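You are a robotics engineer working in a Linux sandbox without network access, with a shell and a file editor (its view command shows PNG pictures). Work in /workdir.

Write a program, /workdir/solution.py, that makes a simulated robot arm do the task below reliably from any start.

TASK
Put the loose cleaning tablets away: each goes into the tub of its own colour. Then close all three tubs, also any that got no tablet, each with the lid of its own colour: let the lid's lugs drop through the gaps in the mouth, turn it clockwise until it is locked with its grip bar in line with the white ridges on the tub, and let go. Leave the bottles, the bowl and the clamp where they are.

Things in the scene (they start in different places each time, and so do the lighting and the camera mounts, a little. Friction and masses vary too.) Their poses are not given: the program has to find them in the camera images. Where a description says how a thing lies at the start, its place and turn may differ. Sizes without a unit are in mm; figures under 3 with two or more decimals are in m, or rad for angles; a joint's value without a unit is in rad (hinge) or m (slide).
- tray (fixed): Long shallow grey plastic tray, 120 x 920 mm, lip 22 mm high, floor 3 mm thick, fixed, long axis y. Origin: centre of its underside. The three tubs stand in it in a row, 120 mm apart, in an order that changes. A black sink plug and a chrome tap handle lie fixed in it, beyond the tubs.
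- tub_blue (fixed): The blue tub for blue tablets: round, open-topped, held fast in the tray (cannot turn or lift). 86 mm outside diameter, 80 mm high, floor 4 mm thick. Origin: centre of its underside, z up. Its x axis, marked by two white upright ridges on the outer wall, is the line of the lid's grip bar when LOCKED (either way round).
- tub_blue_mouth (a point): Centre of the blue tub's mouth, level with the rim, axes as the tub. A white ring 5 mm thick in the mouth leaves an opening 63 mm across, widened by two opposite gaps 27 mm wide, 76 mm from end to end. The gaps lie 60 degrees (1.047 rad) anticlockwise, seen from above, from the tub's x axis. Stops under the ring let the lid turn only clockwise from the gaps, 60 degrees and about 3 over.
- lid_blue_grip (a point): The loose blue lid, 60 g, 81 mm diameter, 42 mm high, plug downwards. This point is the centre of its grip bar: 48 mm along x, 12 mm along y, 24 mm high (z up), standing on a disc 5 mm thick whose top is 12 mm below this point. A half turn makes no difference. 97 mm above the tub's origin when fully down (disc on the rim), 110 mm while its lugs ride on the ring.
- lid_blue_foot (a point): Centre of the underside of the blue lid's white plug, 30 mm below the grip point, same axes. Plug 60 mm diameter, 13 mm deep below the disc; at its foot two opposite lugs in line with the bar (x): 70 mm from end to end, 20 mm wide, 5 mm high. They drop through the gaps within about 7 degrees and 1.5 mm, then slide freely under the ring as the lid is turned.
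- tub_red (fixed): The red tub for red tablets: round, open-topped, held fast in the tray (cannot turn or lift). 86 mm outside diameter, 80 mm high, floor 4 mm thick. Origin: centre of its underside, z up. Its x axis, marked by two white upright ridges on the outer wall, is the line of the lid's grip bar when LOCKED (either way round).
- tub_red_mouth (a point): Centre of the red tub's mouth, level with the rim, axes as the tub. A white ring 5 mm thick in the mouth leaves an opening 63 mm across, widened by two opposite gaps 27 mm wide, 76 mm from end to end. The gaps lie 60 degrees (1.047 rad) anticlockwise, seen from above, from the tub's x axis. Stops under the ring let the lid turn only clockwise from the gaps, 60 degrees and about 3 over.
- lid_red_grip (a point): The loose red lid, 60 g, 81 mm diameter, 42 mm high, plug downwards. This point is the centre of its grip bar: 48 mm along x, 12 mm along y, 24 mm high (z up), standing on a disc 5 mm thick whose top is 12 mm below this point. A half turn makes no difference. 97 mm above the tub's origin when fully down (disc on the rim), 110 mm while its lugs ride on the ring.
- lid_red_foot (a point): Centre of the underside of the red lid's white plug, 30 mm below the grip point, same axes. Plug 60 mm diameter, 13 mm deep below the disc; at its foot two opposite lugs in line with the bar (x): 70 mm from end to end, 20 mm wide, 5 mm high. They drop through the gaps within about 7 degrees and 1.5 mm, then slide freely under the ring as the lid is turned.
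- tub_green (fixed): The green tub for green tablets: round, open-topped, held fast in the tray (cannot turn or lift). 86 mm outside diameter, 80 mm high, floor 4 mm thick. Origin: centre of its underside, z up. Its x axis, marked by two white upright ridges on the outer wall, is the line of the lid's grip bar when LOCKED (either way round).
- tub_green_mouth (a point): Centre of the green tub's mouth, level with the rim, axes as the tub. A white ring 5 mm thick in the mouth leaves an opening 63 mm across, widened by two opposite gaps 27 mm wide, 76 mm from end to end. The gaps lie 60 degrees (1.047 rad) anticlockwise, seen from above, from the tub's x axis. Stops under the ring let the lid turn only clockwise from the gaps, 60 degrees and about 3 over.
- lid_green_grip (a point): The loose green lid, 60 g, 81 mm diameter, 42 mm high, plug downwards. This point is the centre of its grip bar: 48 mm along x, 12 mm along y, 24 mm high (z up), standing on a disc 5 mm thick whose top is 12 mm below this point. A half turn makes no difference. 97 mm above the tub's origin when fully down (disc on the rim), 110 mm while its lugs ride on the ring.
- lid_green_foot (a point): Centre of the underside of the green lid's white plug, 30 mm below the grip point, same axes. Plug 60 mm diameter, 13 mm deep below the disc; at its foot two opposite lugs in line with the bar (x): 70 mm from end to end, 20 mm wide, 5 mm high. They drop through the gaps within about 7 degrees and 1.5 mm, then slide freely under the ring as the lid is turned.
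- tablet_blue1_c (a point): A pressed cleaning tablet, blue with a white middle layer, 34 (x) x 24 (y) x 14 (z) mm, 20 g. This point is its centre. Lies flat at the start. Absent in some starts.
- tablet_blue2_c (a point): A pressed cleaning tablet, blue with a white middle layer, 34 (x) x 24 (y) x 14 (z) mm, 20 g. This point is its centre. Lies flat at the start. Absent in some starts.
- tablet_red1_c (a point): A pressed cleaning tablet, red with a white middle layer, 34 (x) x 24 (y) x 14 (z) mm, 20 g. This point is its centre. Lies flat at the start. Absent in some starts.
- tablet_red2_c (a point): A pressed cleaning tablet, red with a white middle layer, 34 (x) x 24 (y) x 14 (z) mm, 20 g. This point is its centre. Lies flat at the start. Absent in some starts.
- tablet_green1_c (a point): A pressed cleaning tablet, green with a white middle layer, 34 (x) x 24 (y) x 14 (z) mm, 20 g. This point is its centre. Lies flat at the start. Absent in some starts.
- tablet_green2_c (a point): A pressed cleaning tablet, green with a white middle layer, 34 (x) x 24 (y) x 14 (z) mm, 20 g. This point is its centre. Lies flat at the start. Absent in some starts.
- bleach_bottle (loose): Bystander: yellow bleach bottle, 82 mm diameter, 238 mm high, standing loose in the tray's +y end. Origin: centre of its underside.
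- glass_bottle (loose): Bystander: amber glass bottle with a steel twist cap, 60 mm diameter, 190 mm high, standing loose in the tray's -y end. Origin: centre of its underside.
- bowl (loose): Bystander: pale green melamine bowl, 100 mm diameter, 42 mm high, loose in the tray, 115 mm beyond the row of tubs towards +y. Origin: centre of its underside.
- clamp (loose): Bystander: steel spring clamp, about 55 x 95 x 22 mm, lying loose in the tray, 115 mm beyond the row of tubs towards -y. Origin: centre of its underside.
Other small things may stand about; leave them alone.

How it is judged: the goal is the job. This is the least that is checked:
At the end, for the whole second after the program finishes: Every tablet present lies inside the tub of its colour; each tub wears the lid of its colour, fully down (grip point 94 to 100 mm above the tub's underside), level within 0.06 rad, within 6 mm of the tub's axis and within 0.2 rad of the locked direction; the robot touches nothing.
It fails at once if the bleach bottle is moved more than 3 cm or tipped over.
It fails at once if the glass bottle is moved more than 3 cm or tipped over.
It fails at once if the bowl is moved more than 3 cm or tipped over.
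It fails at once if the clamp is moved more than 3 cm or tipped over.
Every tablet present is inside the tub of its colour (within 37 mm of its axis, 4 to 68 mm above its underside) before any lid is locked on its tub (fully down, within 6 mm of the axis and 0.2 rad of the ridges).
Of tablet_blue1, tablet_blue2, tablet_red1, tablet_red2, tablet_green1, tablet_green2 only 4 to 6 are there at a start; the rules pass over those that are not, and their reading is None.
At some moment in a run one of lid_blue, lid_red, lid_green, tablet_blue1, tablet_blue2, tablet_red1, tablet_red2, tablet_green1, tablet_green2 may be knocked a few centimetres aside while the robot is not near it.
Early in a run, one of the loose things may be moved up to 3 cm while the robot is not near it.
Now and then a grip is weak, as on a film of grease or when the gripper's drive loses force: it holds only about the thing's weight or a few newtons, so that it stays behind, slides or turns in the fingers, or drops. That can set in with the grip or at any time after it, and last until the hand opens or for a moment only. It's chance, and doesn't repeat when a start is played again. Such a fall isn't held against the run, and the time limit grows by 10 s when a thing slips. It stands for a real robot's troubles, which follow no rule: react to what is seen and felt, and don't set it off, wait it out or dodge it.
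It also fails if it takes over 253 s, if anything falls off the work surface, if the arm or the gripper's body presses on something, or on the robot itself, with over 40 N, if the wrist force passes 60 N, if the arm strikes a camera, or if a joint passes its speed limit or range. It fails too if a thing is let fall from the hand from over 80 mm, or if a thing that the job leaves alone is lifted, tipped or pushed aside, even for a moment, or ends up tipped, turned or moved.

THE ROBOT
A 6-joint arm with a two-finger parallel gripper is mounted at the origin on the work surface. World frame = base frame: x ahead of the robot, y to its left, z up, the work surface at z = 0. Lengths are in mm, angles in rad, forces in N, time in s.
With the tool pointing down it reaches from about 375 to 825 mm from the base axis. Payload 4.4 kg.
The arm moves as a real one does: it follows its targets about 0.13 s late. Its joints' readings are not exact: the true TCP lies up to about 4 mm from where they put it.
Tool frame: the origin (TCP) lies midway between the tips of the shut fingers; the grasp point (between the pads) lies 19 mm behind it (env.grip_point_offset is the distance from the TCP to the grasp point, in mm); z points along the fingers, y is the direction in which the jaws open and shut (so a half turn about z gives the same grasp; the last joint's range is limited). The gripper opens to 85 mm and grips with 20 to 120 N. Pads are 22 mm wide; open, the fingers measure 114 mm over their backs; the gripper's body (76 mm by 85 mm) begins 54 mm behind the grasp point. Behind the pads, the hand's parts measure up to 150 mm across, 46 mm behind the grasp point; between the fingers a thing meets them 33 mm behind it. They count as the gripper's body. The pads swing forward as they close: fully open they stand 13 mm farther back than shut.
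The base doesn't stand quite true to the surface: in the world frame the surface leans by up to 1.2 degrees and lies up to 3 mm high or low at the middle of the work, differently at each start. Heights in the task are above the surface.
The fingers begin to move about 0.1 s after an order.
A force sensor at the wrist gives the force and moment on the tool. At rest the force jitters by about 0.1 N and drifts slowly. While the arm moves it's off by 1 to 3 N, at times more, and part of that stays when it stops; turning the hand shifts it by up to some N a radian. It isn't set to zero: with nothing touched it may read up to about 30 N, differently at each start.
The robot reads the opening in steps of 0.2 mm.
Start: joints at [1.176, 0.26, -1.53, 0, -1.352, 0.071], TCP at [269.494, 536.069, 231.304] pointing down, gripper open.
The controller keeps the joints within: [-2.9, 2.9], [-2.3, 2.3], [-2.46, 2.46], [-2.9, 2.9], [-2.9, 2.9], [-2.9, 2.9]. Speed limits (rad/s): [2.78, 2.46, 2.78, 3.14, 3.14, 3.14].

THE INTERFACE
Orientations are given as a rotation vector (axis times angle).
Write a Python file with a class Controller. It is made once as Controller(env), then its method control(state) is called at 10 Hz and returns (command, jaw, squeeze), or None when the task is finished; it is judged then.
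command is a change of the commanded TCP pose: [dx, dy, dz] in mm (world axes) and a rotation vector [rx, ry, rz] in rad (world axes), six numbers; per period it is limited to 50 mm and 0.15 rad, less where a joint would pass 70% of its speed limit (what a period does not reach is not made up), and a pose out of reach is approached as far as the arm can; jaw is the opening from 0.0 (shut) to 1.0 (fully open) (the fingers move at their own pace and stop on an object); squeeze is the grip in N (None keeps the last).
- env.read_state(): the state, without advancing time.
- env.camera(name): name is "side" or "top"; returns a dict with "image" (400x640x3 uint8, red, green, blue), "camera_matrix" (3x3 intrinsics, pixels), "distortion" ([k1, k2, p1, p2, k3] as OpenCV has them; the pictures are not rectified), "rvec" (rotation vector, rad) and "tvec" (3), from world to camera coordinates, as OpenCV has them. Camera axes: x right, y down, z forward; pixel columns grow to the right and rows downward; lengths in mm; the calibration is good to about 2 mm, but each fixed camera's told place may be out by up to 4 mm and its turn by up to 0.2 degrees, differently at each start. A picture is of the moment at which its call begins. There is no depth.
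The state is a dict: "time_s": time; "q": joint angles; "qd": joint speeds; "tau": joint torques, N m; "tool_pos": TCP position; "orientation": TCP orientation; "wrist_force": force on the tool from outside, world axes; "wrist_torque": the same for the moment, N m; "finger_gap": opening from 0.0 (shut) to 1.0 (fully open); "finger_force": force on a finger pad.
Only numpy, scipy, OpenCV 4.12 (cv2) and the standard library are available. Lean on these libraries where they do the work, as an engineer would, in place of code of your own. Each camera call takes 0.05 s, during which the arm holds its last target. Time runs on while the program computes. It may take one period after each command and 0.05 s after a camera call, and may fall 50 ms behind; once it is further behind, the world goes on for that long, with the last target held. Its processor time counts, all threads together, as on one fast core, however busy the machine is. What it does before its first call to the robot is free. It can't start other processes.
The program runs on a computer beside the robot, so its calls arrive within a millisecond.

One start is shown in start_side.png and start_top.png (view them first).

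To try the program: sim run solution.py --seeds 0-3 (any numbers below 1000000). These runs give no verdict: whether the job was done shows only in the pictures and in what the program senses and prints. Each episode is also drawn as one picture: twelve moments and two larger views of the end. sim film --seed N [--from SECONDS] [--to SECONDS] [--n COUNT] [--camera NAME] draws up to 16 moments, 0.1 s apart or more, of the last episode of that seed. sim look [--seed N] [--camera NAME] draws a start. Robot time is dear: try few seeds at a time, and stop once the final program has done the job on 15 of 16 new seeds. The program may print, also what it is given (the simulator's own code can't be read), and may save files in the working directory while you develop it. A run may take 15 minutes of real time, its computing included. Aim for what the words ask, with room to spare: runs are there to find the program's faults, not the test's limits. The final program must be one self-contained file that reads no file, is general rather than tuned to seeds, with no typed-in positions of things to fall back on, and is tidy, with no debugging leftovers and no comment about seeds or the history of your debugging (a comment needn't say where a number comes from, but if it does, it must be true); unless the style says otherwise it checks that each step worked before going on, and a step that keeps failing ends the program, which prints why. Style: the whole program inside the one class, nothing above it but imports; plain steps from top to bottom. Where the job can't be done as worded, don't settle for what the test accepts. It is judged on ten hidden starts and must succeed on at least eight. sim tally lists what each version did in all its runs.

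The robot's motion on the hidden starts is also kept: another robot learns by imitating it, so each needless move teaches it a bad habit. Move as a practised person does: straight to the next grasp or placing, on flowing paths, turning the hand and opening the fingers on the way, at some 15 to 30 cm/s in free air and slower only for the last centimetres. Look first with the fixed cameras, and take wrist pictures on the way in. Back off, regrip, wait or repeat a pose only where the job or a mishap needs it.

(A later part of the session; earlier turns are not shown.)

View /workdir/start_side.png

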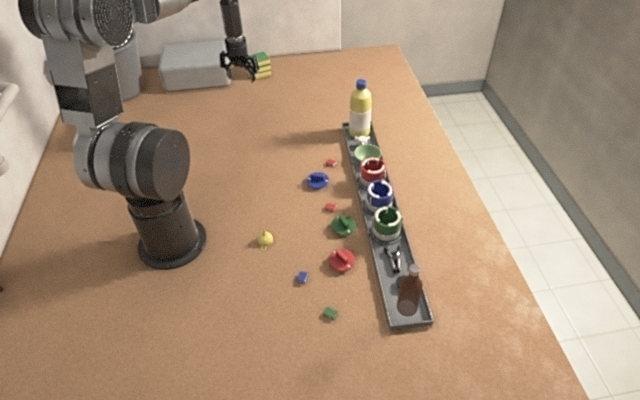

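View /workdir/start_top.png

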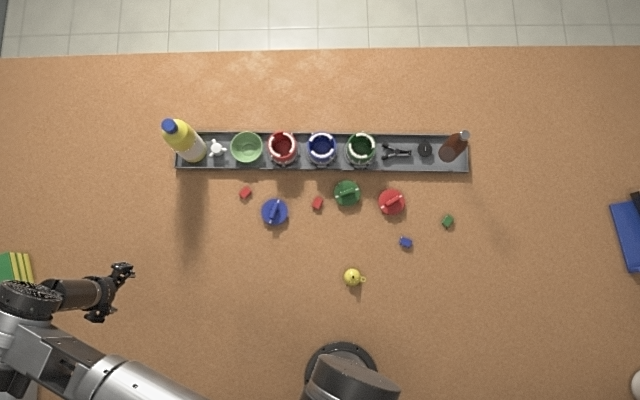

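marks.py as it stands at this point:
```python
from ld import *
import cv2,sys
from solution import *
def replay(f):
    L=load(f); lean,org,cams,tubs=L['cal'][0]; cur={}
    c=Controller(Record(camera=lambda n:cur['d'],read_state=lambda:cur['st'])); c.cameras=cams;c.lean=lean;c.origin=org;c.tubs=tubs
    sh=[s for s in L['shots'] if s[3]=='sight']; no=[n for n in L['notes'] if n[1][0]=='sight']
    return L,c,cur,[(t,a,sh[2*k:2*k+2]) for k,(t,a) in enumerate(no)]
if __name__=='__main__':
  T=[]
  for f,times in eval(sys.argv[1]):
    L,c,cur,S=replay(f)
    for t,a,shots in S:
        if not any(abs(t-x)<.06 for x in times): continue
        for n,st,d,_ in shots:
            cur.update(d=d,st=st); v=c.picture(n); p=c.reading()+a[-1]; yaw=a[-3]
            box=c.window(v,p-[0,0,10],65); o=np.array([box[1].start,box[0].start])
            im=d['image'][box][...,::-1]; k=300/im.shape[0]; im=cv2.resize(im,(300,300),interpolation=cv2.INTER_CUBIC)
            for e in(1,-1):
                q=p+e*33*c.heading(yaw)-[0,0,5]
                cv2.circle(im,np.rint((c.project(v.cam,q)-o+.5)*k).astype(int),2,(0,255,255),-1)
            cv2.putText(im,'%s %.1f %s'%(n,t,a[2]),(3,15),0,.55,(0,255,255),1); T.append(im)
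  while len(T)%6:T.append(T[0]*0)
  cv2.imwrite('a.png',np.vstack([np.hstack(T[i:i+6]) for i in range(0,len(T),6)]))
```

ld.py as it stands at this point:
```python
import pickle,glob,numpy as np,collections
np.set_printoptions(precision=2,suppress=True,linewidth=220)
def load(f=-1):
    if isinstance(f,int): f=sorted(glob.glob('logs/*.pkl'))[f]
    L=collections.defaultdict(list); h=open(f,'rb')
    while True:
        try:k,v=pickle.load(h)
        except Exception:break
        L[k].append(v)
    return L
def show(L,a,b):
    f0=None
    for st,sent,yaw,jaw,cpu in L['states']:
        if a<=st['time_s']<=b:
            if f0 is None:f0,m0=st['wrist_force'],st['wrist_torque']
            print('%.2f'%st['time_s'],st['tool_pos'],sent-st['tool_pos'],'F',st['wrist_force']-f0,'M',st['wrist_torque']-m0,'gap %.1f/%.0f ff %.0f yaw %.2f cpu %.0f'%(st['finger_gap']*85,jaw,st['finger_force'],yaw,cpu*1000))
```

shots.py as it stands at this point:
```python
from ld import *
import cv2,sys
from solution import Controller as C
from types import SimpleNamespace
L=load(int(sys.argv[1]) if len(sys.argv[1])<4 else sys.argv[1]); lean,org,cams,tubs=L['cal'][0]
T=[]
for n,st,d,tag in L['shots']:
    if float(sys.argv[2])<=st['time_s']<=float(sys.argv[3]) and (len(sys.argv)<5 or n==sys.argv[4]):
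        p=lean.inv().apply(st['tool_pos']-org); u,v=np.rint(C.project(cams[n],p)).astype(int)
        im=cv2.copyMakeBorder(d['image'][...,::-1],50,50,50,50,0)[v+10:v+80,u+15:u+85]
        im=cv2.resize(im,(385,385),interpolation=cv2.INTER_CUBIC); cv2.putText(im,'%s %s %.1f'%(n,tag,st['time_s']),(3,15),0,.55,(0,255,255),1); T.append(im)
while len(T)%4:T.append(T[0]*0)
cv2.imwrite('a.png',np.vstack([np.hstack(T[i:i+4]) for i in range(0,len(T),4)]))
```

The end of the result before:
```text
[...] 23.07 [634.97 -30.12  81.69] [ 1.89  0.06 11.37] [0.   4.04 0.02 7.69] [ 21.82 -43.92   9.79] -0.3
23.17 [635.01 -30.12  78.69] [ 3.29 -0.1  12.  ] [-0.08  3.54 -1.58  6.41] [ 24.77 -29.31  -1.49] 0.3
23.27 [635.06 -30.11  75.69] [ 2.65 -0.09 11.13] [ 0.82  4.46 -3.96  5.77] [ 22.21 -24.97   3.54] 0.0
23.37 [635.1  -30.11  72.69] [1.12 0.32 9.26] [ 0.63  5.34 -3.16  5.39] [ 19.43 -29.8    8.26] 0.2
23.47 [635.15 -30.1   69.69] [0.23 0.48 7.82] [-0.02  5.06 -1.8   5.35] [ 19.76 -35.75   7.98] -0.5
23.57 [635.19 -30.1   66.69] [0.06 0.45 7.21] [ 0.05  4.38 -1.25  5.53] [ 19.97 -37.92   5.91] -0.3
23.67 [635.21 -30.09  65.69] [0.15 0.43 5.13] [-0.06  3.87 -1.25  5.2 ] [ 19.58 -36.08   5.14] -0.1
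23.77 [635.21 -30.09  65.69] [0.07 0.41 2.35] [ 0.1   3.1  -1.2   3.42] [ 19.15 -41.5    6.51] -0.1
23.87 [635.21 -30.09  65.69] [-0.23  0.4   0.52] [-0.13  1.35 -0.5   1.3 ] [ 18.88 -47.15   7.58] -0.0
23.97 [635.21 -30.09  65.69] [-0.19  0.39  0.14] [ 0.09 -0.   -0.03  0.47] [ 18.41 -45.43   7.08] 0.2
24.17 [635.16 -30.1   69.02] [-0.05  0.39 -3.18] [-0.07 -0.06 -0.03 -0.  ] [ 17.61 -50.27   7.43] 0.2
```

```bash
cd /workdir; cat > m2.py <<'E'
from marks import *
EZ={'logs/220795_7984.pkl':(0,1.5,-2),'logs/220794_7983.pkl':(0,-1,0),'logs/220795_7982.pkl':(0,-2.8,2.8)}
T=[]
for f in EZ:
  L,c,cur,S=replay(f); print(f)
  for t,a,shots in S:
    if '7982' in f and 86<t<100: continue
    out='%.1f %s yaw %.2f'%(t,a[1],a[-3])
    for n,st,d,_ in shots:
        cur.update(d=d,st=st); v=c.picture(n); p=c.reading()+a[-1]+np.array(EZ[f])*[1,1,0]; c.yaw=a[-3]; yaw=c.hand_yaw(); col=a[1]
        if n=='side': out+=' z %.1f'%(p[2]-23-83)
        for e in(1,-1):
            u=e*c.heading(yaw); q=p+33*u-[0,0,5]; to=v.cam.at-q; to/=np.linalg.norm(to)
            if to@u<-.35: continue
            box=c.window(v,q,24); w=v.white[box]; sm=c.blur(w,.6); o=[box[1].start,box[0].start]
            an=np.linspace(0,2*np.pi,16,endpoint=False); ring=2.6*np.c_[np.cos(an),np.sin(an)]
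            for i,j in np.argwhere((sm==cv2.dilate(sm,np.ones((3,3))))[3:-3,3:-3])+3:
                pk=c.peak(sm,i,j); R=cv2.remap(sm,(ring+pk).astype(np.float32)[None],None,1)[0]
                colr=c.sample(v.masks[col][box],ring+pk).mean(); med=np.median(R); con=(sm[i,j]-med)/(med+5); iso=(sm[i,j]-R.max())/(sm[i,j]-med+1e-6)
                if colr>.45 and con>.15:
                    dd=c.unproject(v.cam,(pk+o)[None],q[2])[0]-q
                    out+=' |%s%+d al%5.1f ac%5.1f c%.2f k%.2f i%.2f'%(n[0],e,dd@c.heading(yaw),dd@c.heading(yaw+np.pi/2),colr,con,iso)
    print(out)
E
python3 m2.py
```

```text
logs/220795_7984.pkl
47.4 green yaw 1.02 z 16.4 |s-1 al 26.6 ac  0.7 c1.00 k0.23 i0.69 |s-1 al -1.7 ac -1.5 c0.81 k0.78 i0.23 |s-1 al-15.5 ac-10.3 c0.69 k0.73 i0.41 |s-1 al-28.7 ac  7.6 c0.62 k0.76 i0.17 |t-1 al -6.7 ac-14.0 c0.81 k0.40 i0.44 |t-1 al -2.3 ac -1.0 c1.00 k0.93 i0.83
48.8 green yaw 1.02 z 5.9 |s-1 al -1.5 ac -1.6 c0.75 k0.78 i0.06 |s-1 al-15.2 ac -9.6 c0.69 k0.64 i0.26 |t-1 al -1.4 ac-25.9 c0.56 k0.16 i0.10 |t-1 al -2.8 ac-20.6 c0.81 k0.22 i0.42 |t-1 al 11.9 ac -7.9 c1.00 k0.29 i0.18 |t-1 al -1.5 ac -1.1 c1.00 k0.90 i0.72
48.9 green yaw 1.02 z 5.3 |s-1 al -3.0 ac -1.3 c0.81 k0.82 i0.12 |s-1 al -6.2 ac-17.6 c0.94 k0.27 i-0.45 |s-1 al-14.4 ac -3.9 c0.56 k0.39 i-0.02 |t-1 al 20.0 ac -7.3 c1.00 k0.82 i-0.30 |t-1 al 11.4 ac -7.7 c1.00 k0.32 i0.31 |t-1 al -4.6 ac-16.4 c0.81 k0.19 i0.15 |t-1 al -1.4 ac -0.9 c1.00 k0.89 i0.70 |t-1 al-14.2 ac  3.8 c0.56 k0.43 i-0.16
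51.3 green yaw 1.02 z -13.1 |s-1 al 26.4 ac -1.4 c1.00 k0.20 i0.77 |s-1 al -1.6 ac -1.2 c1.00 k0.85 i0.88 |t-1 al -3.3 ac-20.0 c0.69 k0.33 i0.31 |t-1 al -2.7 ac -1.1 c0.94 k0.77 i0.85 |t-1 al-12.5 ac  4.1 c0.56 k0.38 i-0.51
52.8 green yaw -0.03 z -13.1 |s+1 al -0.2 ac -1.8 c0.62 k0.75 i0.53 |s-1 al 23.8 ac 13.9 c0.94 k0.70 i0.64 |s-1 al -0.4 ac -1.9 c0.81 k0.83 i0.85 |t-1 al  1.0 ac -2.0 c1.00 k1.10 i0.92
58.8 red yaw 1.14 z 16.9 |s-1 al 29.3 ac -1.9 c1.00 k0.29 i0.84 |s-1 al  0.5 ac -1.5 c0.81 k0.69 i-0.35 |s-1 al -3.2 ac-18.9 c0.88 k0.42 i-0.64 |s-1 al-14.5 ac -7.8 c0.62 k0.63 i0.39 |t-1 al 20.5 ac-14.2 c0.94 k0.21 i0.44 |t-1 al 12.1 ac -6.6 c1.00 k0.24 i-1.23 |t-1 al -1.1 ac -1.7 c1.00 k0.81 i0.86 |t-1 al-17.8 ac  9.1 c0.56 k0.62 i0.47
60.1 red yaw 1.14 z 8.4 |s-1 al 30.4 ac -1.4 c1.00 k0.25 i0.84 |s-1 al -1.2 ac -1.4 c0.69 k0.67 i-0.12 |s-1 al-14.0 ac -6.7 c0.50 k0.40 i0.15 |t-1 al 23.1 ac -7.6 c0.88 k0.22 i-0.18 |t-1 al 12.9 ac -8.6 c1.00 k0.17 i-0.08 |t-1 al -5.0 ac-17.8 c0.62 k0.52 i0.54 |t-1 al-10.1 ac -8.3 c0.56 k0.26 i-0.78 |t-1 al -1.1 ac -2.3 c1.00 k0.89 i0.89 |t-1 al-15.5 ac  0.9 c0.50 k0.49 i0.45
61.6 red yaw 0.09 z 8.4 |s+1 al  3.5 ac  0.4 c0.50 k0.40 i0.43 |s-1 al 25.2 ac 15.2 c0.94 k0.42 i0.66 |s-1 al  2.3 ac  0.1 c0.75 k0.74 i0.86 |t-1 al 20.7 ac -6.4 c1.00 k0.51 i0.69 |t-1 al  2.2 ac  9.9 c1.00 k0.21 i-2.21 |t-1 al  1.9 ac -1.5 c1.00 k0.99 i0.76 |t-1 al -1.8 ac-19.9 c1.00 k0.18 i0.64 |t-1 al-14.4 ac -5.4 c0.62 k0.84 i0.26
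63.1 red yaw 1.13 z 8.5 |s-1 al -3.1 ac -1.1 c0.69 k0.51 i-0.54 |s-1 al-15.5 ac -1.2 c0.50 k0.42 i0.28 |t-1 al 21.2 ac -9.3 c1.00 k0.17 i-0.43 |t-1 al 25.3 ac -4.7 c0.75 k0.57 i0.08 |t-1 al -4.6 ac-18.7 c0.75 k0.26 i0.43 |t-1 al 12.6 ac -6.8 c1.00 k0.23 i-0.32 |t-1 al -1.5 ac -1.9 c1.00 k0.73 i0.84 |t-1 al-11.0 ac -6.4 c0.62 k0.19 i-1.51 |t-1 al-16.4 ac  1.3 c0.56 k0.46 i0.35
65.3 red yaw 1.14 z -1.9 |s-1 al -1.9 ac -1.4 c0.75 k0.59 i-0.13 |s-1 al-11.2 ac 16.0 c0.88 k0.39 i0.50 |s-1 al-13.0 ac -5.5 c0.69 k0.40 i0.38 |t-1 al 20.8 ac-10.1 c1.00 k0.19 i-0.44 |t-1 al -3.3 ac-20.3 c0.69 k0.30 i0.54 |t-1 al 12.9 ac -9.0 c1.00 k0.23 i0.27 |t-1 al -1.2 ac -1.8 c1.00 k0.84 i0.84 |t-1 al-11.7 ac -6.2 c0.56 k0.26 i-1.06
65.9 red yaw 1.14 z -1.9 |s-1 al -2.2 ac -1.3 c0.69 k0.58 i-0.15 |s-1 al-11.2 ac 16.2 c0.75 k0.39 i0.45 |s-1 al-13.7 ac -6.4 c0.75 k0.47 i0.31 |t-1 al -3.3 ac-20.5 c0.69 k0.29 i0.58 |t-1 al 20.5 ac -9.6 c1.00 k0.16 i-0.53 |t-1 al 13.1 ac -9.0 c1.00 k0.22 i0.30 |t-1 al -1.1 ac -1.7 c1.00 k0.87 i0.84 |t-1 al-11.6 ac -6.3 c0.62 k0.26 i-1.15 |t-1 al-16.8 ac  1.3 c0.50 k0.53 i0.40
67.9 red yaw 1.14 z -4.0 |s-1 al 31.3 ac -0.7 c1.00 k0.26 i0.73 |s-1 al  0.0 ac -1.5 c0.81 k0.71 i0.13 |s-1 al -9.7 ac 19.1 c0.81 k0.51 i0.60 |s-1 al-12.7 ac -4.4 c0.94 k0.31 i0.01 |t-1 al 23.0 ac -8.2 c0.88 k0.26 i-0.02 |t-1 al 12.8 ac -7.8 c1.00 k0.24 i-0.24 |t-1 al -6.3 ac-14.5 c0.69 k0.21 i-0.16 |t-1 al -1.5 ac -2.3 c1.00 k0.85 i0.88
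68.5 red yaw 1.14 z -1.5 |s-1 al -0.8 ac -1.5 c0.75 k0.71 i0.10 |s-1 al-10.6 ac 17.0 c0.81 k0.42 i0.62 |s-1 al-13.3 ac -4.7 c0.81 k0.32 i0.14 |t-1 al 22.3 ac -8.6 c1.00 k0.38 i-0.30 |t-1 al 14.5 ac-10.5 c1.00 k0.29 i0.52 |t-1 al -4.5 ac-17.2 c0.69 k0.17 i0.05 |t-1 al  0.2 ac -2.3 c1.00 k0.97 i0.71 |t-1 al-15.2 ac  2.2 c0.56 k0.47 i0.48
70.5 red yaw 1.14 z -14.2 |s-1 al -0.5 ac -1.3 c1.00 k0.75 i0.90 |t-1 al 18.7 ac-12.6 c1.00 k0.20 i0.34 |t-1 al 25.6 ac -4.8 c0.81 k0.72 i-0.00 |t-1 al -7.7 ac -8.7 c0.62 k0.24 i-1.57 |t-1 al -1.3 ac -1.6 c1.00 k0.74 i0.76 |t-1 al-14.0 ac -0.1 c0.50 k0.44 i-0.00
72.0 red yaw 0.09 z -14.6 |s+1 al  2.7 ac  0.1 c0.50 k0.46 i0.27 |s-1 al 23.4 ac 12.5 c1.00 k0.56 i0.66 |s-1 al  1.6 ac -1.0 c0.88 k0.65 i0.70 |t-1 al 21.6 ac -6.0 c1.00 k0.31 i0.03 |t-1 al  2.1 ac -2.1 c1.00 k1.05 i0.79 |t-1 al  0.7 ac  8.6 c0.88 k0.25 i-3.25 |t-1 al-13.1 ac -1.7 c0.56 k0.70 i0.12
79.0 blue yaw 0.96 z 17.9 |s-1 al 26.8 ac -2.3 c1.00 k0.26 i0.74 |s-1 al -3.0 ac -1.4 c1.00 k0.93 i0.29 |s-1 al-15.8 ac -0.0 c1.00 k0.31 i-0.02 |s-1 al-15.7 ac-10.4 c0.94 k0.82 i0.31 |s-1 al-26.9 ac  7.1 c0.75 k0.71 i0.20 |t-1 al -3.6 ac -1.5 c1.00 k0.84 i0.74 |t-1 al-15.5 ac  7.3 c0.50 k0.17 i0.30
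81.7 blue yaw 0.96 z -5.0 |s-1 al 26.4 ac -3.1 c1.00 k0.29 i0.79 |s-1 al -3.4 ac -1.4 c1.00 k0.98 i0.35 |s-1 al-12.5 ac 14.9 c1.00 k0.58 i0.55 |s-1 al-10.3 ac-23.8 c1.00 k0.34 i0.27 |t-1 al -3.7 ac -1.1 c1.00 k0.88 i0.78
82.4 blue yaw 0.97 z 2.9 |s-1 al 23.1 ac -4.0 c1.00 k0.21 i0.76 |s-1 al -4.0 ac -1.6 c1.00 k0.91 i0.27 |s-1 al-16.7 ac 10.8 c1.00 k0.58 i0.29 |s-1 al-15.7 ac -7.6 c1.00 k0.53 i0.31 |t-1 al  9.7 ac-11.2 c1.00 k0.20 i0.63 |t-1 al -1.6 ac -0.9 c1.00 k1.12 i0.69 |t-1 al-15.9 ac  4.1 c0.50 k0.16 i0.10
85.0 blue yaw 0.96 z -10.5 |s-1 al 27.1 ac -3.0 c1.00 k0.17 i0.60 |s-1 al -3.8 ac -1.5 c1.00 k0.95 i0.96 |t-1 al 11.0 ac-11.2 c1.00 k0.24 i0.42 |t-1 al -2.0 ac -0.5 c1.00 k1.01 i0.65 |t-1 al-13.7 ac -1.5 c0.50 k0.16 i-0.64
86.5 blue yaw -0.08 z -10.5 |s+1 al -0.5 ac -3.4 c0.56 k0.73 i0.57 |s-1 al 19.9 ac  9.6 c1.00 k0.34 i0.81 |s-1 al -0.7 ac -3.3 c1.00 k0.79 i0.89
logs/220794_7983.pkl
60.1 blue yaw 0.37 z 16.6 |s-1 al -2.7 ac  1.6 c0.94 k0.55 i0.57 |s-1 al-13.6 ac-10.6 c0.81 k0.38 i0.19 |t-1 al -2.9 ac-19.8 c1.00 k0.17 i-1.10 |t-1 al -0.6 ac -0.3 c1.00 k0.77 i0.66 |t-1 al -7.8 ac 10.8 c1.00 k0.23 i-0.09
61.1 blue yaw 0.37 z 0.9 |s-1 al -3.8 ac -3.4 c1.00 k0.70 i0.83 |t+1 al-28.4 ac-11.9 c0.56 k0.27 i0.46 |t-1 al 24.7 ac  3.3 c1.00 k0.38 i0.54 |t-1 al -1.3 ac-15.0 c1.00 k0.20 i0.38 |t-1 al -1.8 ac -0.3 c1.00 k0.90 i0.63
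61.8 blue yaw 0.37 z 7.3 |s-1 al -3.7 ac -3.3 c1.00 k0.66 i0.60 |s-1 al-11.5 ac-20.6 c1.00 k0.57 i0.37 |t-1 al 13.8 ac  3.7 c1.00 k0.26 i0.21 |t-1 al -2.3 ac -0.1 c1.00 k0.94 i0.63
63.9 blue yaw 0.37 z -9.1 |s-1 al -3.4 ac -2.5 c1.00 k0.79 i0.77 |s-1 al -0.1 ac-23.1 c1.00 k0.17 i0.35 |t-1 al -2.3 ac  0.2 c1.00 k0.96 i0.68
65.4 blue yaw -0.68 z -9.7 |s+1 al  0.7 ac -1.7 c0.81 k0.98 i0.79 |s+1 al-10.4 ac-27.8 c1.00 k0.16 i0.10 |s+1 al  3.9 ac-25.7 c1.00 k0.50 i0.73 |s-1 al -0.2 ac -1.7 c0.69 k1.21 i0.54 |t-1 al  5.5 ac-22.1 c1.00 k0.15 i-0.09
72.1 red yaw 0.49 z 17.4 |s-1 al -2.6 ac -1.2 c0.75 k0.56 i0.58 |s-1 al  1.4 ac-16.3 c1.00 k0.17 i-0.39 |t-1 al 13.1 ac  3.2 c1.00 k0.26 i-1.20 |t-1 al -5.1 ac-18.2 c0.75 k0.56 i0.73 |t-1 al -1.9 ac -1.0 c1.00 k1.18 i0.75 |t-1 al -4.3 ac 23.6 c0.88 k1.08 i0.43
74.8 red yaw 0.49 z -2.2 |s-1 al-10.8 ac 11.2 c0.50 k0.34 i-0.43 |s-1 al  0.4 ac -1.9 c1.00 k0.52 i0.54 |s-1 al  5.9 ac-18.5 c1.00 k0.16 i0.04 |t-1 al -0.8 ac -0.3 c1.00 k1.50 i0.67 |t-1 al -5.0 ac 22.0 c0.88 k1.01 i0.38
75.5 red yaw 0.49 z -1.8 |s-1 al -0.2 ac -1.7 c1.00 k0.44 i0.55 |t-1 al 12.7 ac  2.0 c0.94 k0.26 i-2.67 |t-1 al  0.4 ac -0.2 c1.00 k1.30 i0.66 |t-1 al -0.1 ac 15.3 c1.00 k0.23 i0.18
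77.8 red yaw 0.49 z -11.6 |s-1 al  0.7 ac -0.9 c1.00 k0.80 i0.65 |t-1 al  1.2 ac -0.0 c1.00 k1.00 i0.73 |t-1 al  1.9 ac 17.7 c1.00 k0.15 i0.17
79.3 red yaw -0.56 z -11.7 |s+1 al  0.5 ac  3.0 c0.62 k0.56 i0.15 |s+1 al  5.9 ac -9.2 c0.56 k0.46 i0.06 |s+1 al -6.4 ac-34.3 c1.00 k0.39 i0.21 |s-1 al -0.1 ac  1.3 c0.56 k0.75 i-0.30 |t-1 al 16.6 ac  2.0 c1.00 k0.43 i0.36 |t-1 al -0.1 ac  1.1 c1.00 k0.88 i0.72
85.5 green yaw 1.18 z 17.0 |s-1 al -0.9 ac -0.2 c0.81 k0.99 i0.86 |s-1 al-13.5 ac  4.7 c0.56 k0.61 i-0.51 |s-1 al-14.4 ac -4.8 c0.69 k0.29 i-1.80 |s-1 al-24.5 ac 16.9 c0.62 k0.83 i0.13 |t-1 al -0.6 ac -1.0 c0.81 k1.15 i0.54
87.0 green yaw 1.18 z 2.2 |s-1 al 28.0 ac -3.6 c1.00 k0.60 i0.31 |s-1 al -0.4 ac -0.6 c0.75 k0.90 i0.74 |t-1 al -2.1 ac -1.1 c0.75 k1.02 i0.76
88.5 green yaw 0.14 z 1.5 |s-1 al -1.2 ac -0.1 c0.75 k1.01 i0.49 |s-1 al  6.7 ac-24.3 c1.00 k0.29 i0.00
90.0 green yaw 1.17 z 3.3 |s-1 al 29.5 ac -4.7 c1.00 k0.74 i0.75 |s-1 al -0.8 ac -0.2 c1.00 k0.99 i0.92 |s-1 al-12.4 ac  6.4 c0.81 k0.29 i-2.46 |s-1 al-10.6 ac-23.8 c0.62 k0.75 i0.11 |s-1 al-24.9 ac -4.1 c0.88 k0.26 i-0.77 |t-1 al -3.2 ac -0.9 c0.62 k0.94 i0.75
90.3 green yaw 1.18 z 3.4 |s-1 al -1.2 ac -0.4 c0.88 k1.09 i0.93 |s-1 al-13.6 ac  5.0 c0.69 k0.47 i-1.91 |s-1 al-15.5 ac-21.2 c0.81 k1.23 i0.14 |t-1 al -3.8 ac -1.6 c0.75 k1.08 i0.78
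90.4 green yaw 1.18 z 2.9 |s-1 al 23.8 ac -5.2 c1.00 k0.70 i0.65 |s-1 al -0.3 ac -0.9 c1.00 k1.02 i0.86 |s-1 al-13.1 ac -0.6 c0.88 k0.44 i-1.16 |s-1 al-15.4 ac -8.2 c0.88 k0.45 i-0.34 |s-1 al-18.2 ac-22.9 c0.81 k1.17 i0.14 |t-1 al -1.8 ac -1.4 c1.00 k1.15 i0.90
91.3 green yaw 1.18 z -0.6 |s-1 al 25.8 ac -4.6 c1.00 k0.31 i0.45 |s-1 al -0.7 ac -0.6 c0.81 k1.03 i0.78 |s-1 al-25.4 ac -9.9 c1.00 k0.22 i-0.50 |t-1 al -2.0 ac -1.3 c1.00 k0.97 i0.93
91.4 green yaw 1.18 z 0.0 |s-1 al -0.6 ac -0.3 c0.88 k1.00 i0.80 |s-1 al-13.0 ac  5.2 c0.75 k0.59 i-0.69 |s-1 al-26.9 ac -9.4 c1.00 k0.27 i-0.19 |t-1 al -2.9 ac -0.8 c0.81 k0.93 i0.87
91.7 green yaw 1.18 z 0.1 |s-1 al 29.6 ac -4.3 c1.00 k0.36 i0.36 |s-1 al -0.5 ac -0.2 c0.88 k0.92 i0.74 |s-1 al-12.6 ac  3.8 c0.62 k0.47 i-0.98 |t-1 al -2.5 ac -1.4 c0.94 k0.97 i0.89
93.2 green yaw 0.14 z 1.8 |s+1 al -2.5 ac -0.3 c0.50 k0.71 i0.52 |s-1 al -0.1 ac  1.0 c0.81 k0.65 i-0.27 |s-1 al  9.1 ac-26.4 c1.00 k0.33 i0.08 |t-1 al-12.7 ac-14.0 c0.56 k0.31 i-0.19
logs/220795_7982.pkl
53.7 green yaw -1.44 z 14.6 |s+1 al  1.2 ac -0.3 c1.00 k0.91 i0.94 |s+1 al  0.6 ac-15.8 c1.00 k0.35 i-0.26 |s+1 al 13.4 ac-11.9 c1.00 k0.47 i-0.54 |s+1 al 16.6 ac-29.0 c0.81 k0.77 i0.10
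56.0 green yaw -1.44 z -0.7 |s+1 al  0.8 ac -0.2 c1.00 k0.94 i0.81 |s+1 al  1.2 ac-17.7 c1.00 k0.25 i0.31 |s+1 al  9.9 ac 13.5 c0.62 k0.52 i0.77
56.6 green yaw -1.44 z -0.7 |s+1 al  0.8 ac -0.0 c1.00 k0.95 i0.81 |s+1 al  0.7 ac-17.4 c1.00 k0.24 i0.26 |s+1 al  9.9 ac 13.7 c0.62 k0.51 i0.72
59.2 green yaw -1.44 z -1.9 |s+1 al  0.7 ac  0.7 c1.00 k0.96 i0.87 |s+1 al  9.4 ac 16.1 c0.62 k0.50 i0.78 |s+1 al  0.7 ac-21.6 c1.00 k0.21 i-0.19
59.8 green yaw -1.44 z -1.2 |s+1 al  0.6 ac  0.5 c1.00 k1.00 i0.91 |s+1 al  9.9 ac 15.8 c0.62 k0.50 i0.79 |s+1 al  0.4 ac-19.4 c1.00 k0.25 i0.11 |s+1 al 19.2 ac -6.3 c1.00 k0.17 i-0.79
62.3 green yaw -1.44 z -1.7 |s+1 al  0.6 ac  0.7 c1.00 k0.96 i0.93 |s+1 al  9.4 ac 16.1 c0.62 k0.53 i0.78 |s+1 al  1.0 ac-18.1 c1.00 k0.23 i-0.13 |s+1 al 15.9 ac -5.0 c1.00 k0.16 i-2.50
62.9 green yaw -1.44 z -1.1 |s+1 al  0.9 ac  0.3 c1.00 k0.93 i0.88 |s+1 al  9.8 ac 15.8 c0.62 k0.47 i0.80 |s+1 al  0.9 ac-17.2 c1.00 k0.23 i0.26
65.4 green yaw -1.44 z -2.1 |s+1 al  0.4 ac -0.8 c1.00 k0.84 i0.92 |s+1 al  9.2 ac 16.7 c0.62 k0.51 i0.67 |s+1 al -0.4 ac-20.4 c1.00 k0.18 i0.23
66.0 green yaw -1.44 z 0.7 |s+1 al  1.1 ac -0.6 c1.00 k0.87 i0.88 |s+1 al  0.2 ac-17.2 c1.00 k0.18 i0.11 |s+1 al 12.3 ac-11.5 c1.00 k0.61 i0.18 |s+1 al 11.5 ac-25.6 c1.00 k0.31 i0.29
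68.5 green yaw -1.44 z -0.4 |s+1 al  0.9 ac  0.2 c1.00 k0.97 i0.94 |s+1 al  0.9 ac-14.1 c1.00 k0.21 i-1.46 |s+1 al 12.9 ac-11.9 c1.00 k0.19 i-1.50 |s+1 al 12.9 ac-26.1 c0.94 k0.75 i0.29 |s+1 al 23.5 ac -3.0 c1.00 k0.25 i0.39 |t+1 al  0.6 ac-18.1 c0.69 k0.57 i-0.63
69.3 green yaw -1.76 z -1.1 |s+1 al  0.4 ac  3.6 c1.00 k1.09 i0.89 |s+1 al 11.5 ac-19.8 c0.88 k0.44 i0.17 |s+1 al 16.2 ac-12.2 c0.88 k0.24 i0.03 |s+1 al 20.4 ac 11.9 c1.00 k0.34 i-0.38 |s+1 al 21.0 ac 17.4 c1.00 k0.40 i0.19 |t+1 al  0.7 ac  3.9 c0.81 k1.18 i0.76
80.7 green yaw -1.44 z 15.1 |s+1 al  1.2 ac -1.0 c0.94 k0.86 i0.77 |s+1 al -0.0 ac-17.7 c1.00 k0.26 i-0.25 |s+1 al 16.5 ac-29.4 c0.88 k0.80 i0.14
83.3 green yaw -1.44 z 0.5 |s+1 al  1.0 ac -0.7 c1.00 k0.99 i0.76 |s+1 al  1.1 ac-18.9 c1.00 k0.38 i0.32 |s+1 al 11.5 ac 10.0 c0.69 k0.32 i0.64 |s+1 al 16.2 ac -8.9 c0.94 k0.15 i-2.45
83.9 green yaw -1.44 z 1.2 |s+1 al  0.8 ac -1.2 c0.94 k0.88 i0.69 |s+1 al  1.8 ac-18.0 c1.00 k0.27 i-0.03 |s+1 al 10.7 ac 12.0 c0.62 k0.49 i0.80 |s+1 al 12.7 ac-12.5 c0.94 k0.39 i-0.35
85.8 green yaw -1.44 z -0.6 |s+1 al-28.0 ac  9.7 c1.00 k0.32 i-0.11 |s+1 al  1.7 ac -1.5 c1.00 k0.90 i0.90 |s+1 al  0.7 ac-18.1 c1.00 k0.18 i0.21 |s+1 al  8.8 ac 14.3 c0.62 k0.48 i0.63
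105.3 blue yaw 0.59 z 16.9 |s-1 al 25.7 ac  9.2 c1.00 k0.39 i0.10 |s-1 al -6.3 ac -3.8 c1.00 k0.57 i0.46 |s-1 al-19.1 ac -3.4 c1.00 k0.34 i0.24 |t-1 al 27.1 ac  6.0 c0.81 k0.21 i0.35 |t-1 al 12.6 ac  2.9 c1.00 k0.45 i0.55 |t-1 al -6.6 ac -2.2 c1.00 k1.26 i0.84 |t-1 al-15.8 ac-14.7 c0.56 k0.22 i0.02
107.9 blue yaw 0.60 z 1.1 |s-1 al-19.6 ac  7.5 c0.69 k0.64 i0.56 |s-1 al -6.0 ac -3.6 c1.00 k0.90 i0.80 |t-1 al 27.5 ac  5.4 c0.81 k0.31 i0.45 |t-1 al -6.2 ac -1.8 c1.00 k1.49 i0.66 |t-1 al -5.8 ac 27.4 c1.00 k0.68 i0.02 |t-1 al -9.8 ac 21.2 c1.00 k1.12 i0.07 |t-1 al-23.0 ac  5.4 c0.94 k0.33 i-0.09
108.5 blue yaw 0.60 z 1.4 |s-1 al-18.5 ac  6.0 c0.69 k0.60 i0.70 |s-1 al -8.0 ac -4.5 c1.00 k0.67 i0.88 |t-1 al 28.2 ac  5.6 c0.88 k0.33 i0.42 |t-1 al -4.2 ac -2.1 c1.00 k1.10 i0.92 |t-1 al -7.3 ac 24.4 c1.00 k0.77 i0.37 |t-1 al-20.9 ac  5.5 c1.00 k0.28 i-0.04
109.6 blue yaw 0.60 z -0.3 |s-1 al-16.9 ac  8.1 c0.81 k0.28 i0.46 |s-1 al -6.6 ac -3.6 c1.00 k1.03 i0.80 |t-1 al 26.6 ac  3.8 c0.81 k0.37 i0.74 |t-1 al -5.7 ac -1.7 c1.00 k1.31 i0.74 |t-1 al -5.6 ac 25.5 c1.00 k0.70 i0.46 |t-1 al-19.8 ac  4.8 c1.00 k0.20 i-0.34
110.2 blue yaw 0.60 z 5.1 |s-1 al 29.8 ac  8.4 c1.00 k0.35 i0.22 |s-1 al -6.9 ac -3.2 c1.00 k0.56 i0.44 |s-1 al-19.0 ac  2.4 c0.75 k0.49 i0.56 |t-1 al 27.2 ac  5.5 c0.81 k0.25 i0.39 |t-1 al -5.9 ac -1.9 c1.00 k1.35 i0.83 |t-1 al -4.9 ac 26.4 c1.00 k0.69 i0.25 |t-1 al-19.9 ac  5.0 c1.00 k0.18 i-0.38
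```

```bash
cd /workdir; cat > m3.py <<'E'
from ld import *
import sys
for f in sys.argv[1:]:
    L=load(f); S=L['states']; ts=np.array([s[0]['time_s'] for s in S]); W=np.array([np.r_[s[0]['wrist_force'],s[0]['wrist_torque']] for s in S]); print(f,{k:v.round(2) for k,v in L['cal'][0][3].items()})
    last=None
    for t,a in L['notes']:
        if a[0]=='grip' and a[1]=='lid': last=None
        if a[0]=='sight':
            i=np.searchsorted(ts,t)-1
            if last is None: last=W[i]; continue
            p=W[i]-last; M=1000*p[3:]+207*np.cross([0,0,1],p[:3])
            if np.linalg.norm(p[:3])>4: print('%.1f'%t,a[1],a[2],a[3],'yaw',a[-3],'F',p[:3],'lever',np.array([-M[1],M[0]])/p[2],'Mz %.2f'%p[5])
E
python3 m3.py logs/*.pkl; python3 shots.py logs/220795_7982.pkl 48 57 side
```

View /workdir/a.png

```text
logs/220794_7983.pkl {'blue': array([652.87, -18.15,  83.  ,   0.37]), 'red': array([658.8 , 101.63,  83.  ,   0.49]), 'green': array([ 646.87, -138.1 ,   83.  ,    1.18])}
61.1 blue -9-9 [ 1.08 -1.45 -3.22] yaw 0.37 F [ 0.4   5.44 19.59] lever [ 32.1  -11.18] Mz 0.06
65.4 blue 9--- [  0.17  -0.02 -10.24] yaw -0.677 F [-2.55 -6.19  3.72] lever [ 64.98 -16.14] Mz 0.10
74.8 red -9-9 [ 3.72  0.88 -2.82] yaw 0.492 F [-7.39 -1.95 44.75] lever [20.37  9.2 ] Mz 0.02
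75.5 red -9-9 [ 1.32  1.01 -3.02] yaw 0.493 F [ 0.55 -0.    5.13] lever [29.26 18.62] Mz -0.03
79.3 red ---9 [  0.02   0.28 -10.69] yaw -0.555 F [-1.95  1.48 -6.74] lever [-5.9  -1.44] Mz 0.07
logs/220795_7982.pkl {'blue': array([639.04,  90.67,  83.  ,   0.6 ]), 'red': array([639.94, -29.04,  83.  ,   1.07]), 'green': array([ 640.88, -148.9 ,   83.  ,    1.7 ])}
56.0 green 9--- [ 1.21 -0.42 -0.3 ] yaw -1.442 F [-7.31  5.39 36.94] lever [30.78 -5.51] Mz 0.12
56.6 green 9--- [ 1.28 -0.42 -0.29] yaw -1.442 F [-1.84  4.35 32.39] lever [33.19 -5.3 ] Mz 0.11
59.2 green 9--- [ 0.86 -0.31 -1.22] yaw -1.442 F [-13.34   4.74  44.16] lever [31.34 -8.48] Mz 0.11
59.8 green 9--- [ 0.91 -0.37 -0.52] yaw -1.442 F [ 0.45  1.72 23.06] lever [ 36.19 -12.98] Mz 0.09
62.3 green 9--- [ 0.69 -0.26 -1.05] yaw -1.442 F [-5.97  3.28 35.42] lever [ 33.22 -10.46] Mz 0.10
62.9 green 98-- [-0.01 -1.02 -0.65] yaw -1.442 F [ 2.    0.54 18.26] lever [ 40.21 -13.95] Mz 0.03
68.5 green 997- [  0.86  -1.35 -28.58] yaw -1.442 F [ 5.12 -5.85  2.75] lever [ 26.42 -39.61] Mz -0.02
69.3 green 9-8- [-0.59  2.28 -1.11] yaw -1.757 F [-1.17 -3.03 25.43] lever [  6.04 -18.34] Mz 1.92
83.3 green 98-- [ 2.01 -0.56 -1.51] yaw -1.442 F [-8.37  6.49 40.39] lever [20.23 -3.86] Mz 0.10
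83.9 green 9--- [ 1.18  0.87 -0.69] yaw -1.442 F [ 1.76 -0.57  4.94] lever [13.26 -0.59] Mz -0.00
90.8 green 99-- [  2.52  -0.   -33.74] yaw -1.442 F [ 5.57 -2.98 17.66] lever [-31.57   5.85] Mz -0.00
92.3 green -8-9 [-23.18 -14.78   2.89] yaw -2.489 F [-1.24  1.09  5.79] lever [-29.6   3.1] Mz -0.01
94.1 green 99-- [  1.94   0.26 -31.76] yaw -1.442 F [ 3.51  0.3  12.14] lever [-20.58 -18.87] Mz -0.00
107.9 blue -9-9 [ 3.21  0.92 -0.03] yaw 0.596 F [-9.68 -1.6  28.67] lever [22.03  9.81] Mz 0.01
108.5 blue -9-9 [ 1.44  0.26 -1.27] yaw 0.597 F [ 0.57 -0.33  4.7 ] lever [47.88 35.3 ] Mz 0.00
logs/220795_7984.pkl {'blue': array([ 674.46, -144.07,   83.  ,    0.97]), 'red': array([661.55,  95.58,  83.  ,   1.14]), 'green': array([668.15, -24.23,  83.  ,   1.02])}
51.3 green -9-9 [  5.5   14.01 -30.23] yaw 1.022 F [-0.45  1.19 16.06] lever [-6.32  5.66] Mz -0.01
52.8 green -8-9 [ -0.42  -1.17 -12.66] yaw -0.025 F [-0.24 -0.27 15.5 ] lever [ 14.31 -17.51] Mz 0.13
65.3 red -8-9 [-2.91  0.66  0.19] yaw 1.139 F [-1.46 -2.31 17.76] lever [-26.37  10.99] Mz 0.07
65.9 red -8-9 [-2.92  0.77  0.09] yaw 1.139 F [-1.57 -2.21 17.75] lever [-24.57   9.98] Mz 0.06
72.0 red -9-9 [ -0.79  -1.39 -13.09] yaw 0.092 F [ 5.89 -0.4   9.78] lever [ -6.35 -10.23] Mz 0.13
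81.7 blue 89-9 [ 1.09 -0.23 -5.16] yaw 0.965 F [-12.38  -0.6    2.49] lever [-13.8  -24.35] Mz -0.00
86.5 blue -9-- [ -1.23   0.37 -11.67] yaw -0.082 F [ 2.88 -3.19 -0.87] lever [-214.44  -15.7 ] Mz 0.05
```

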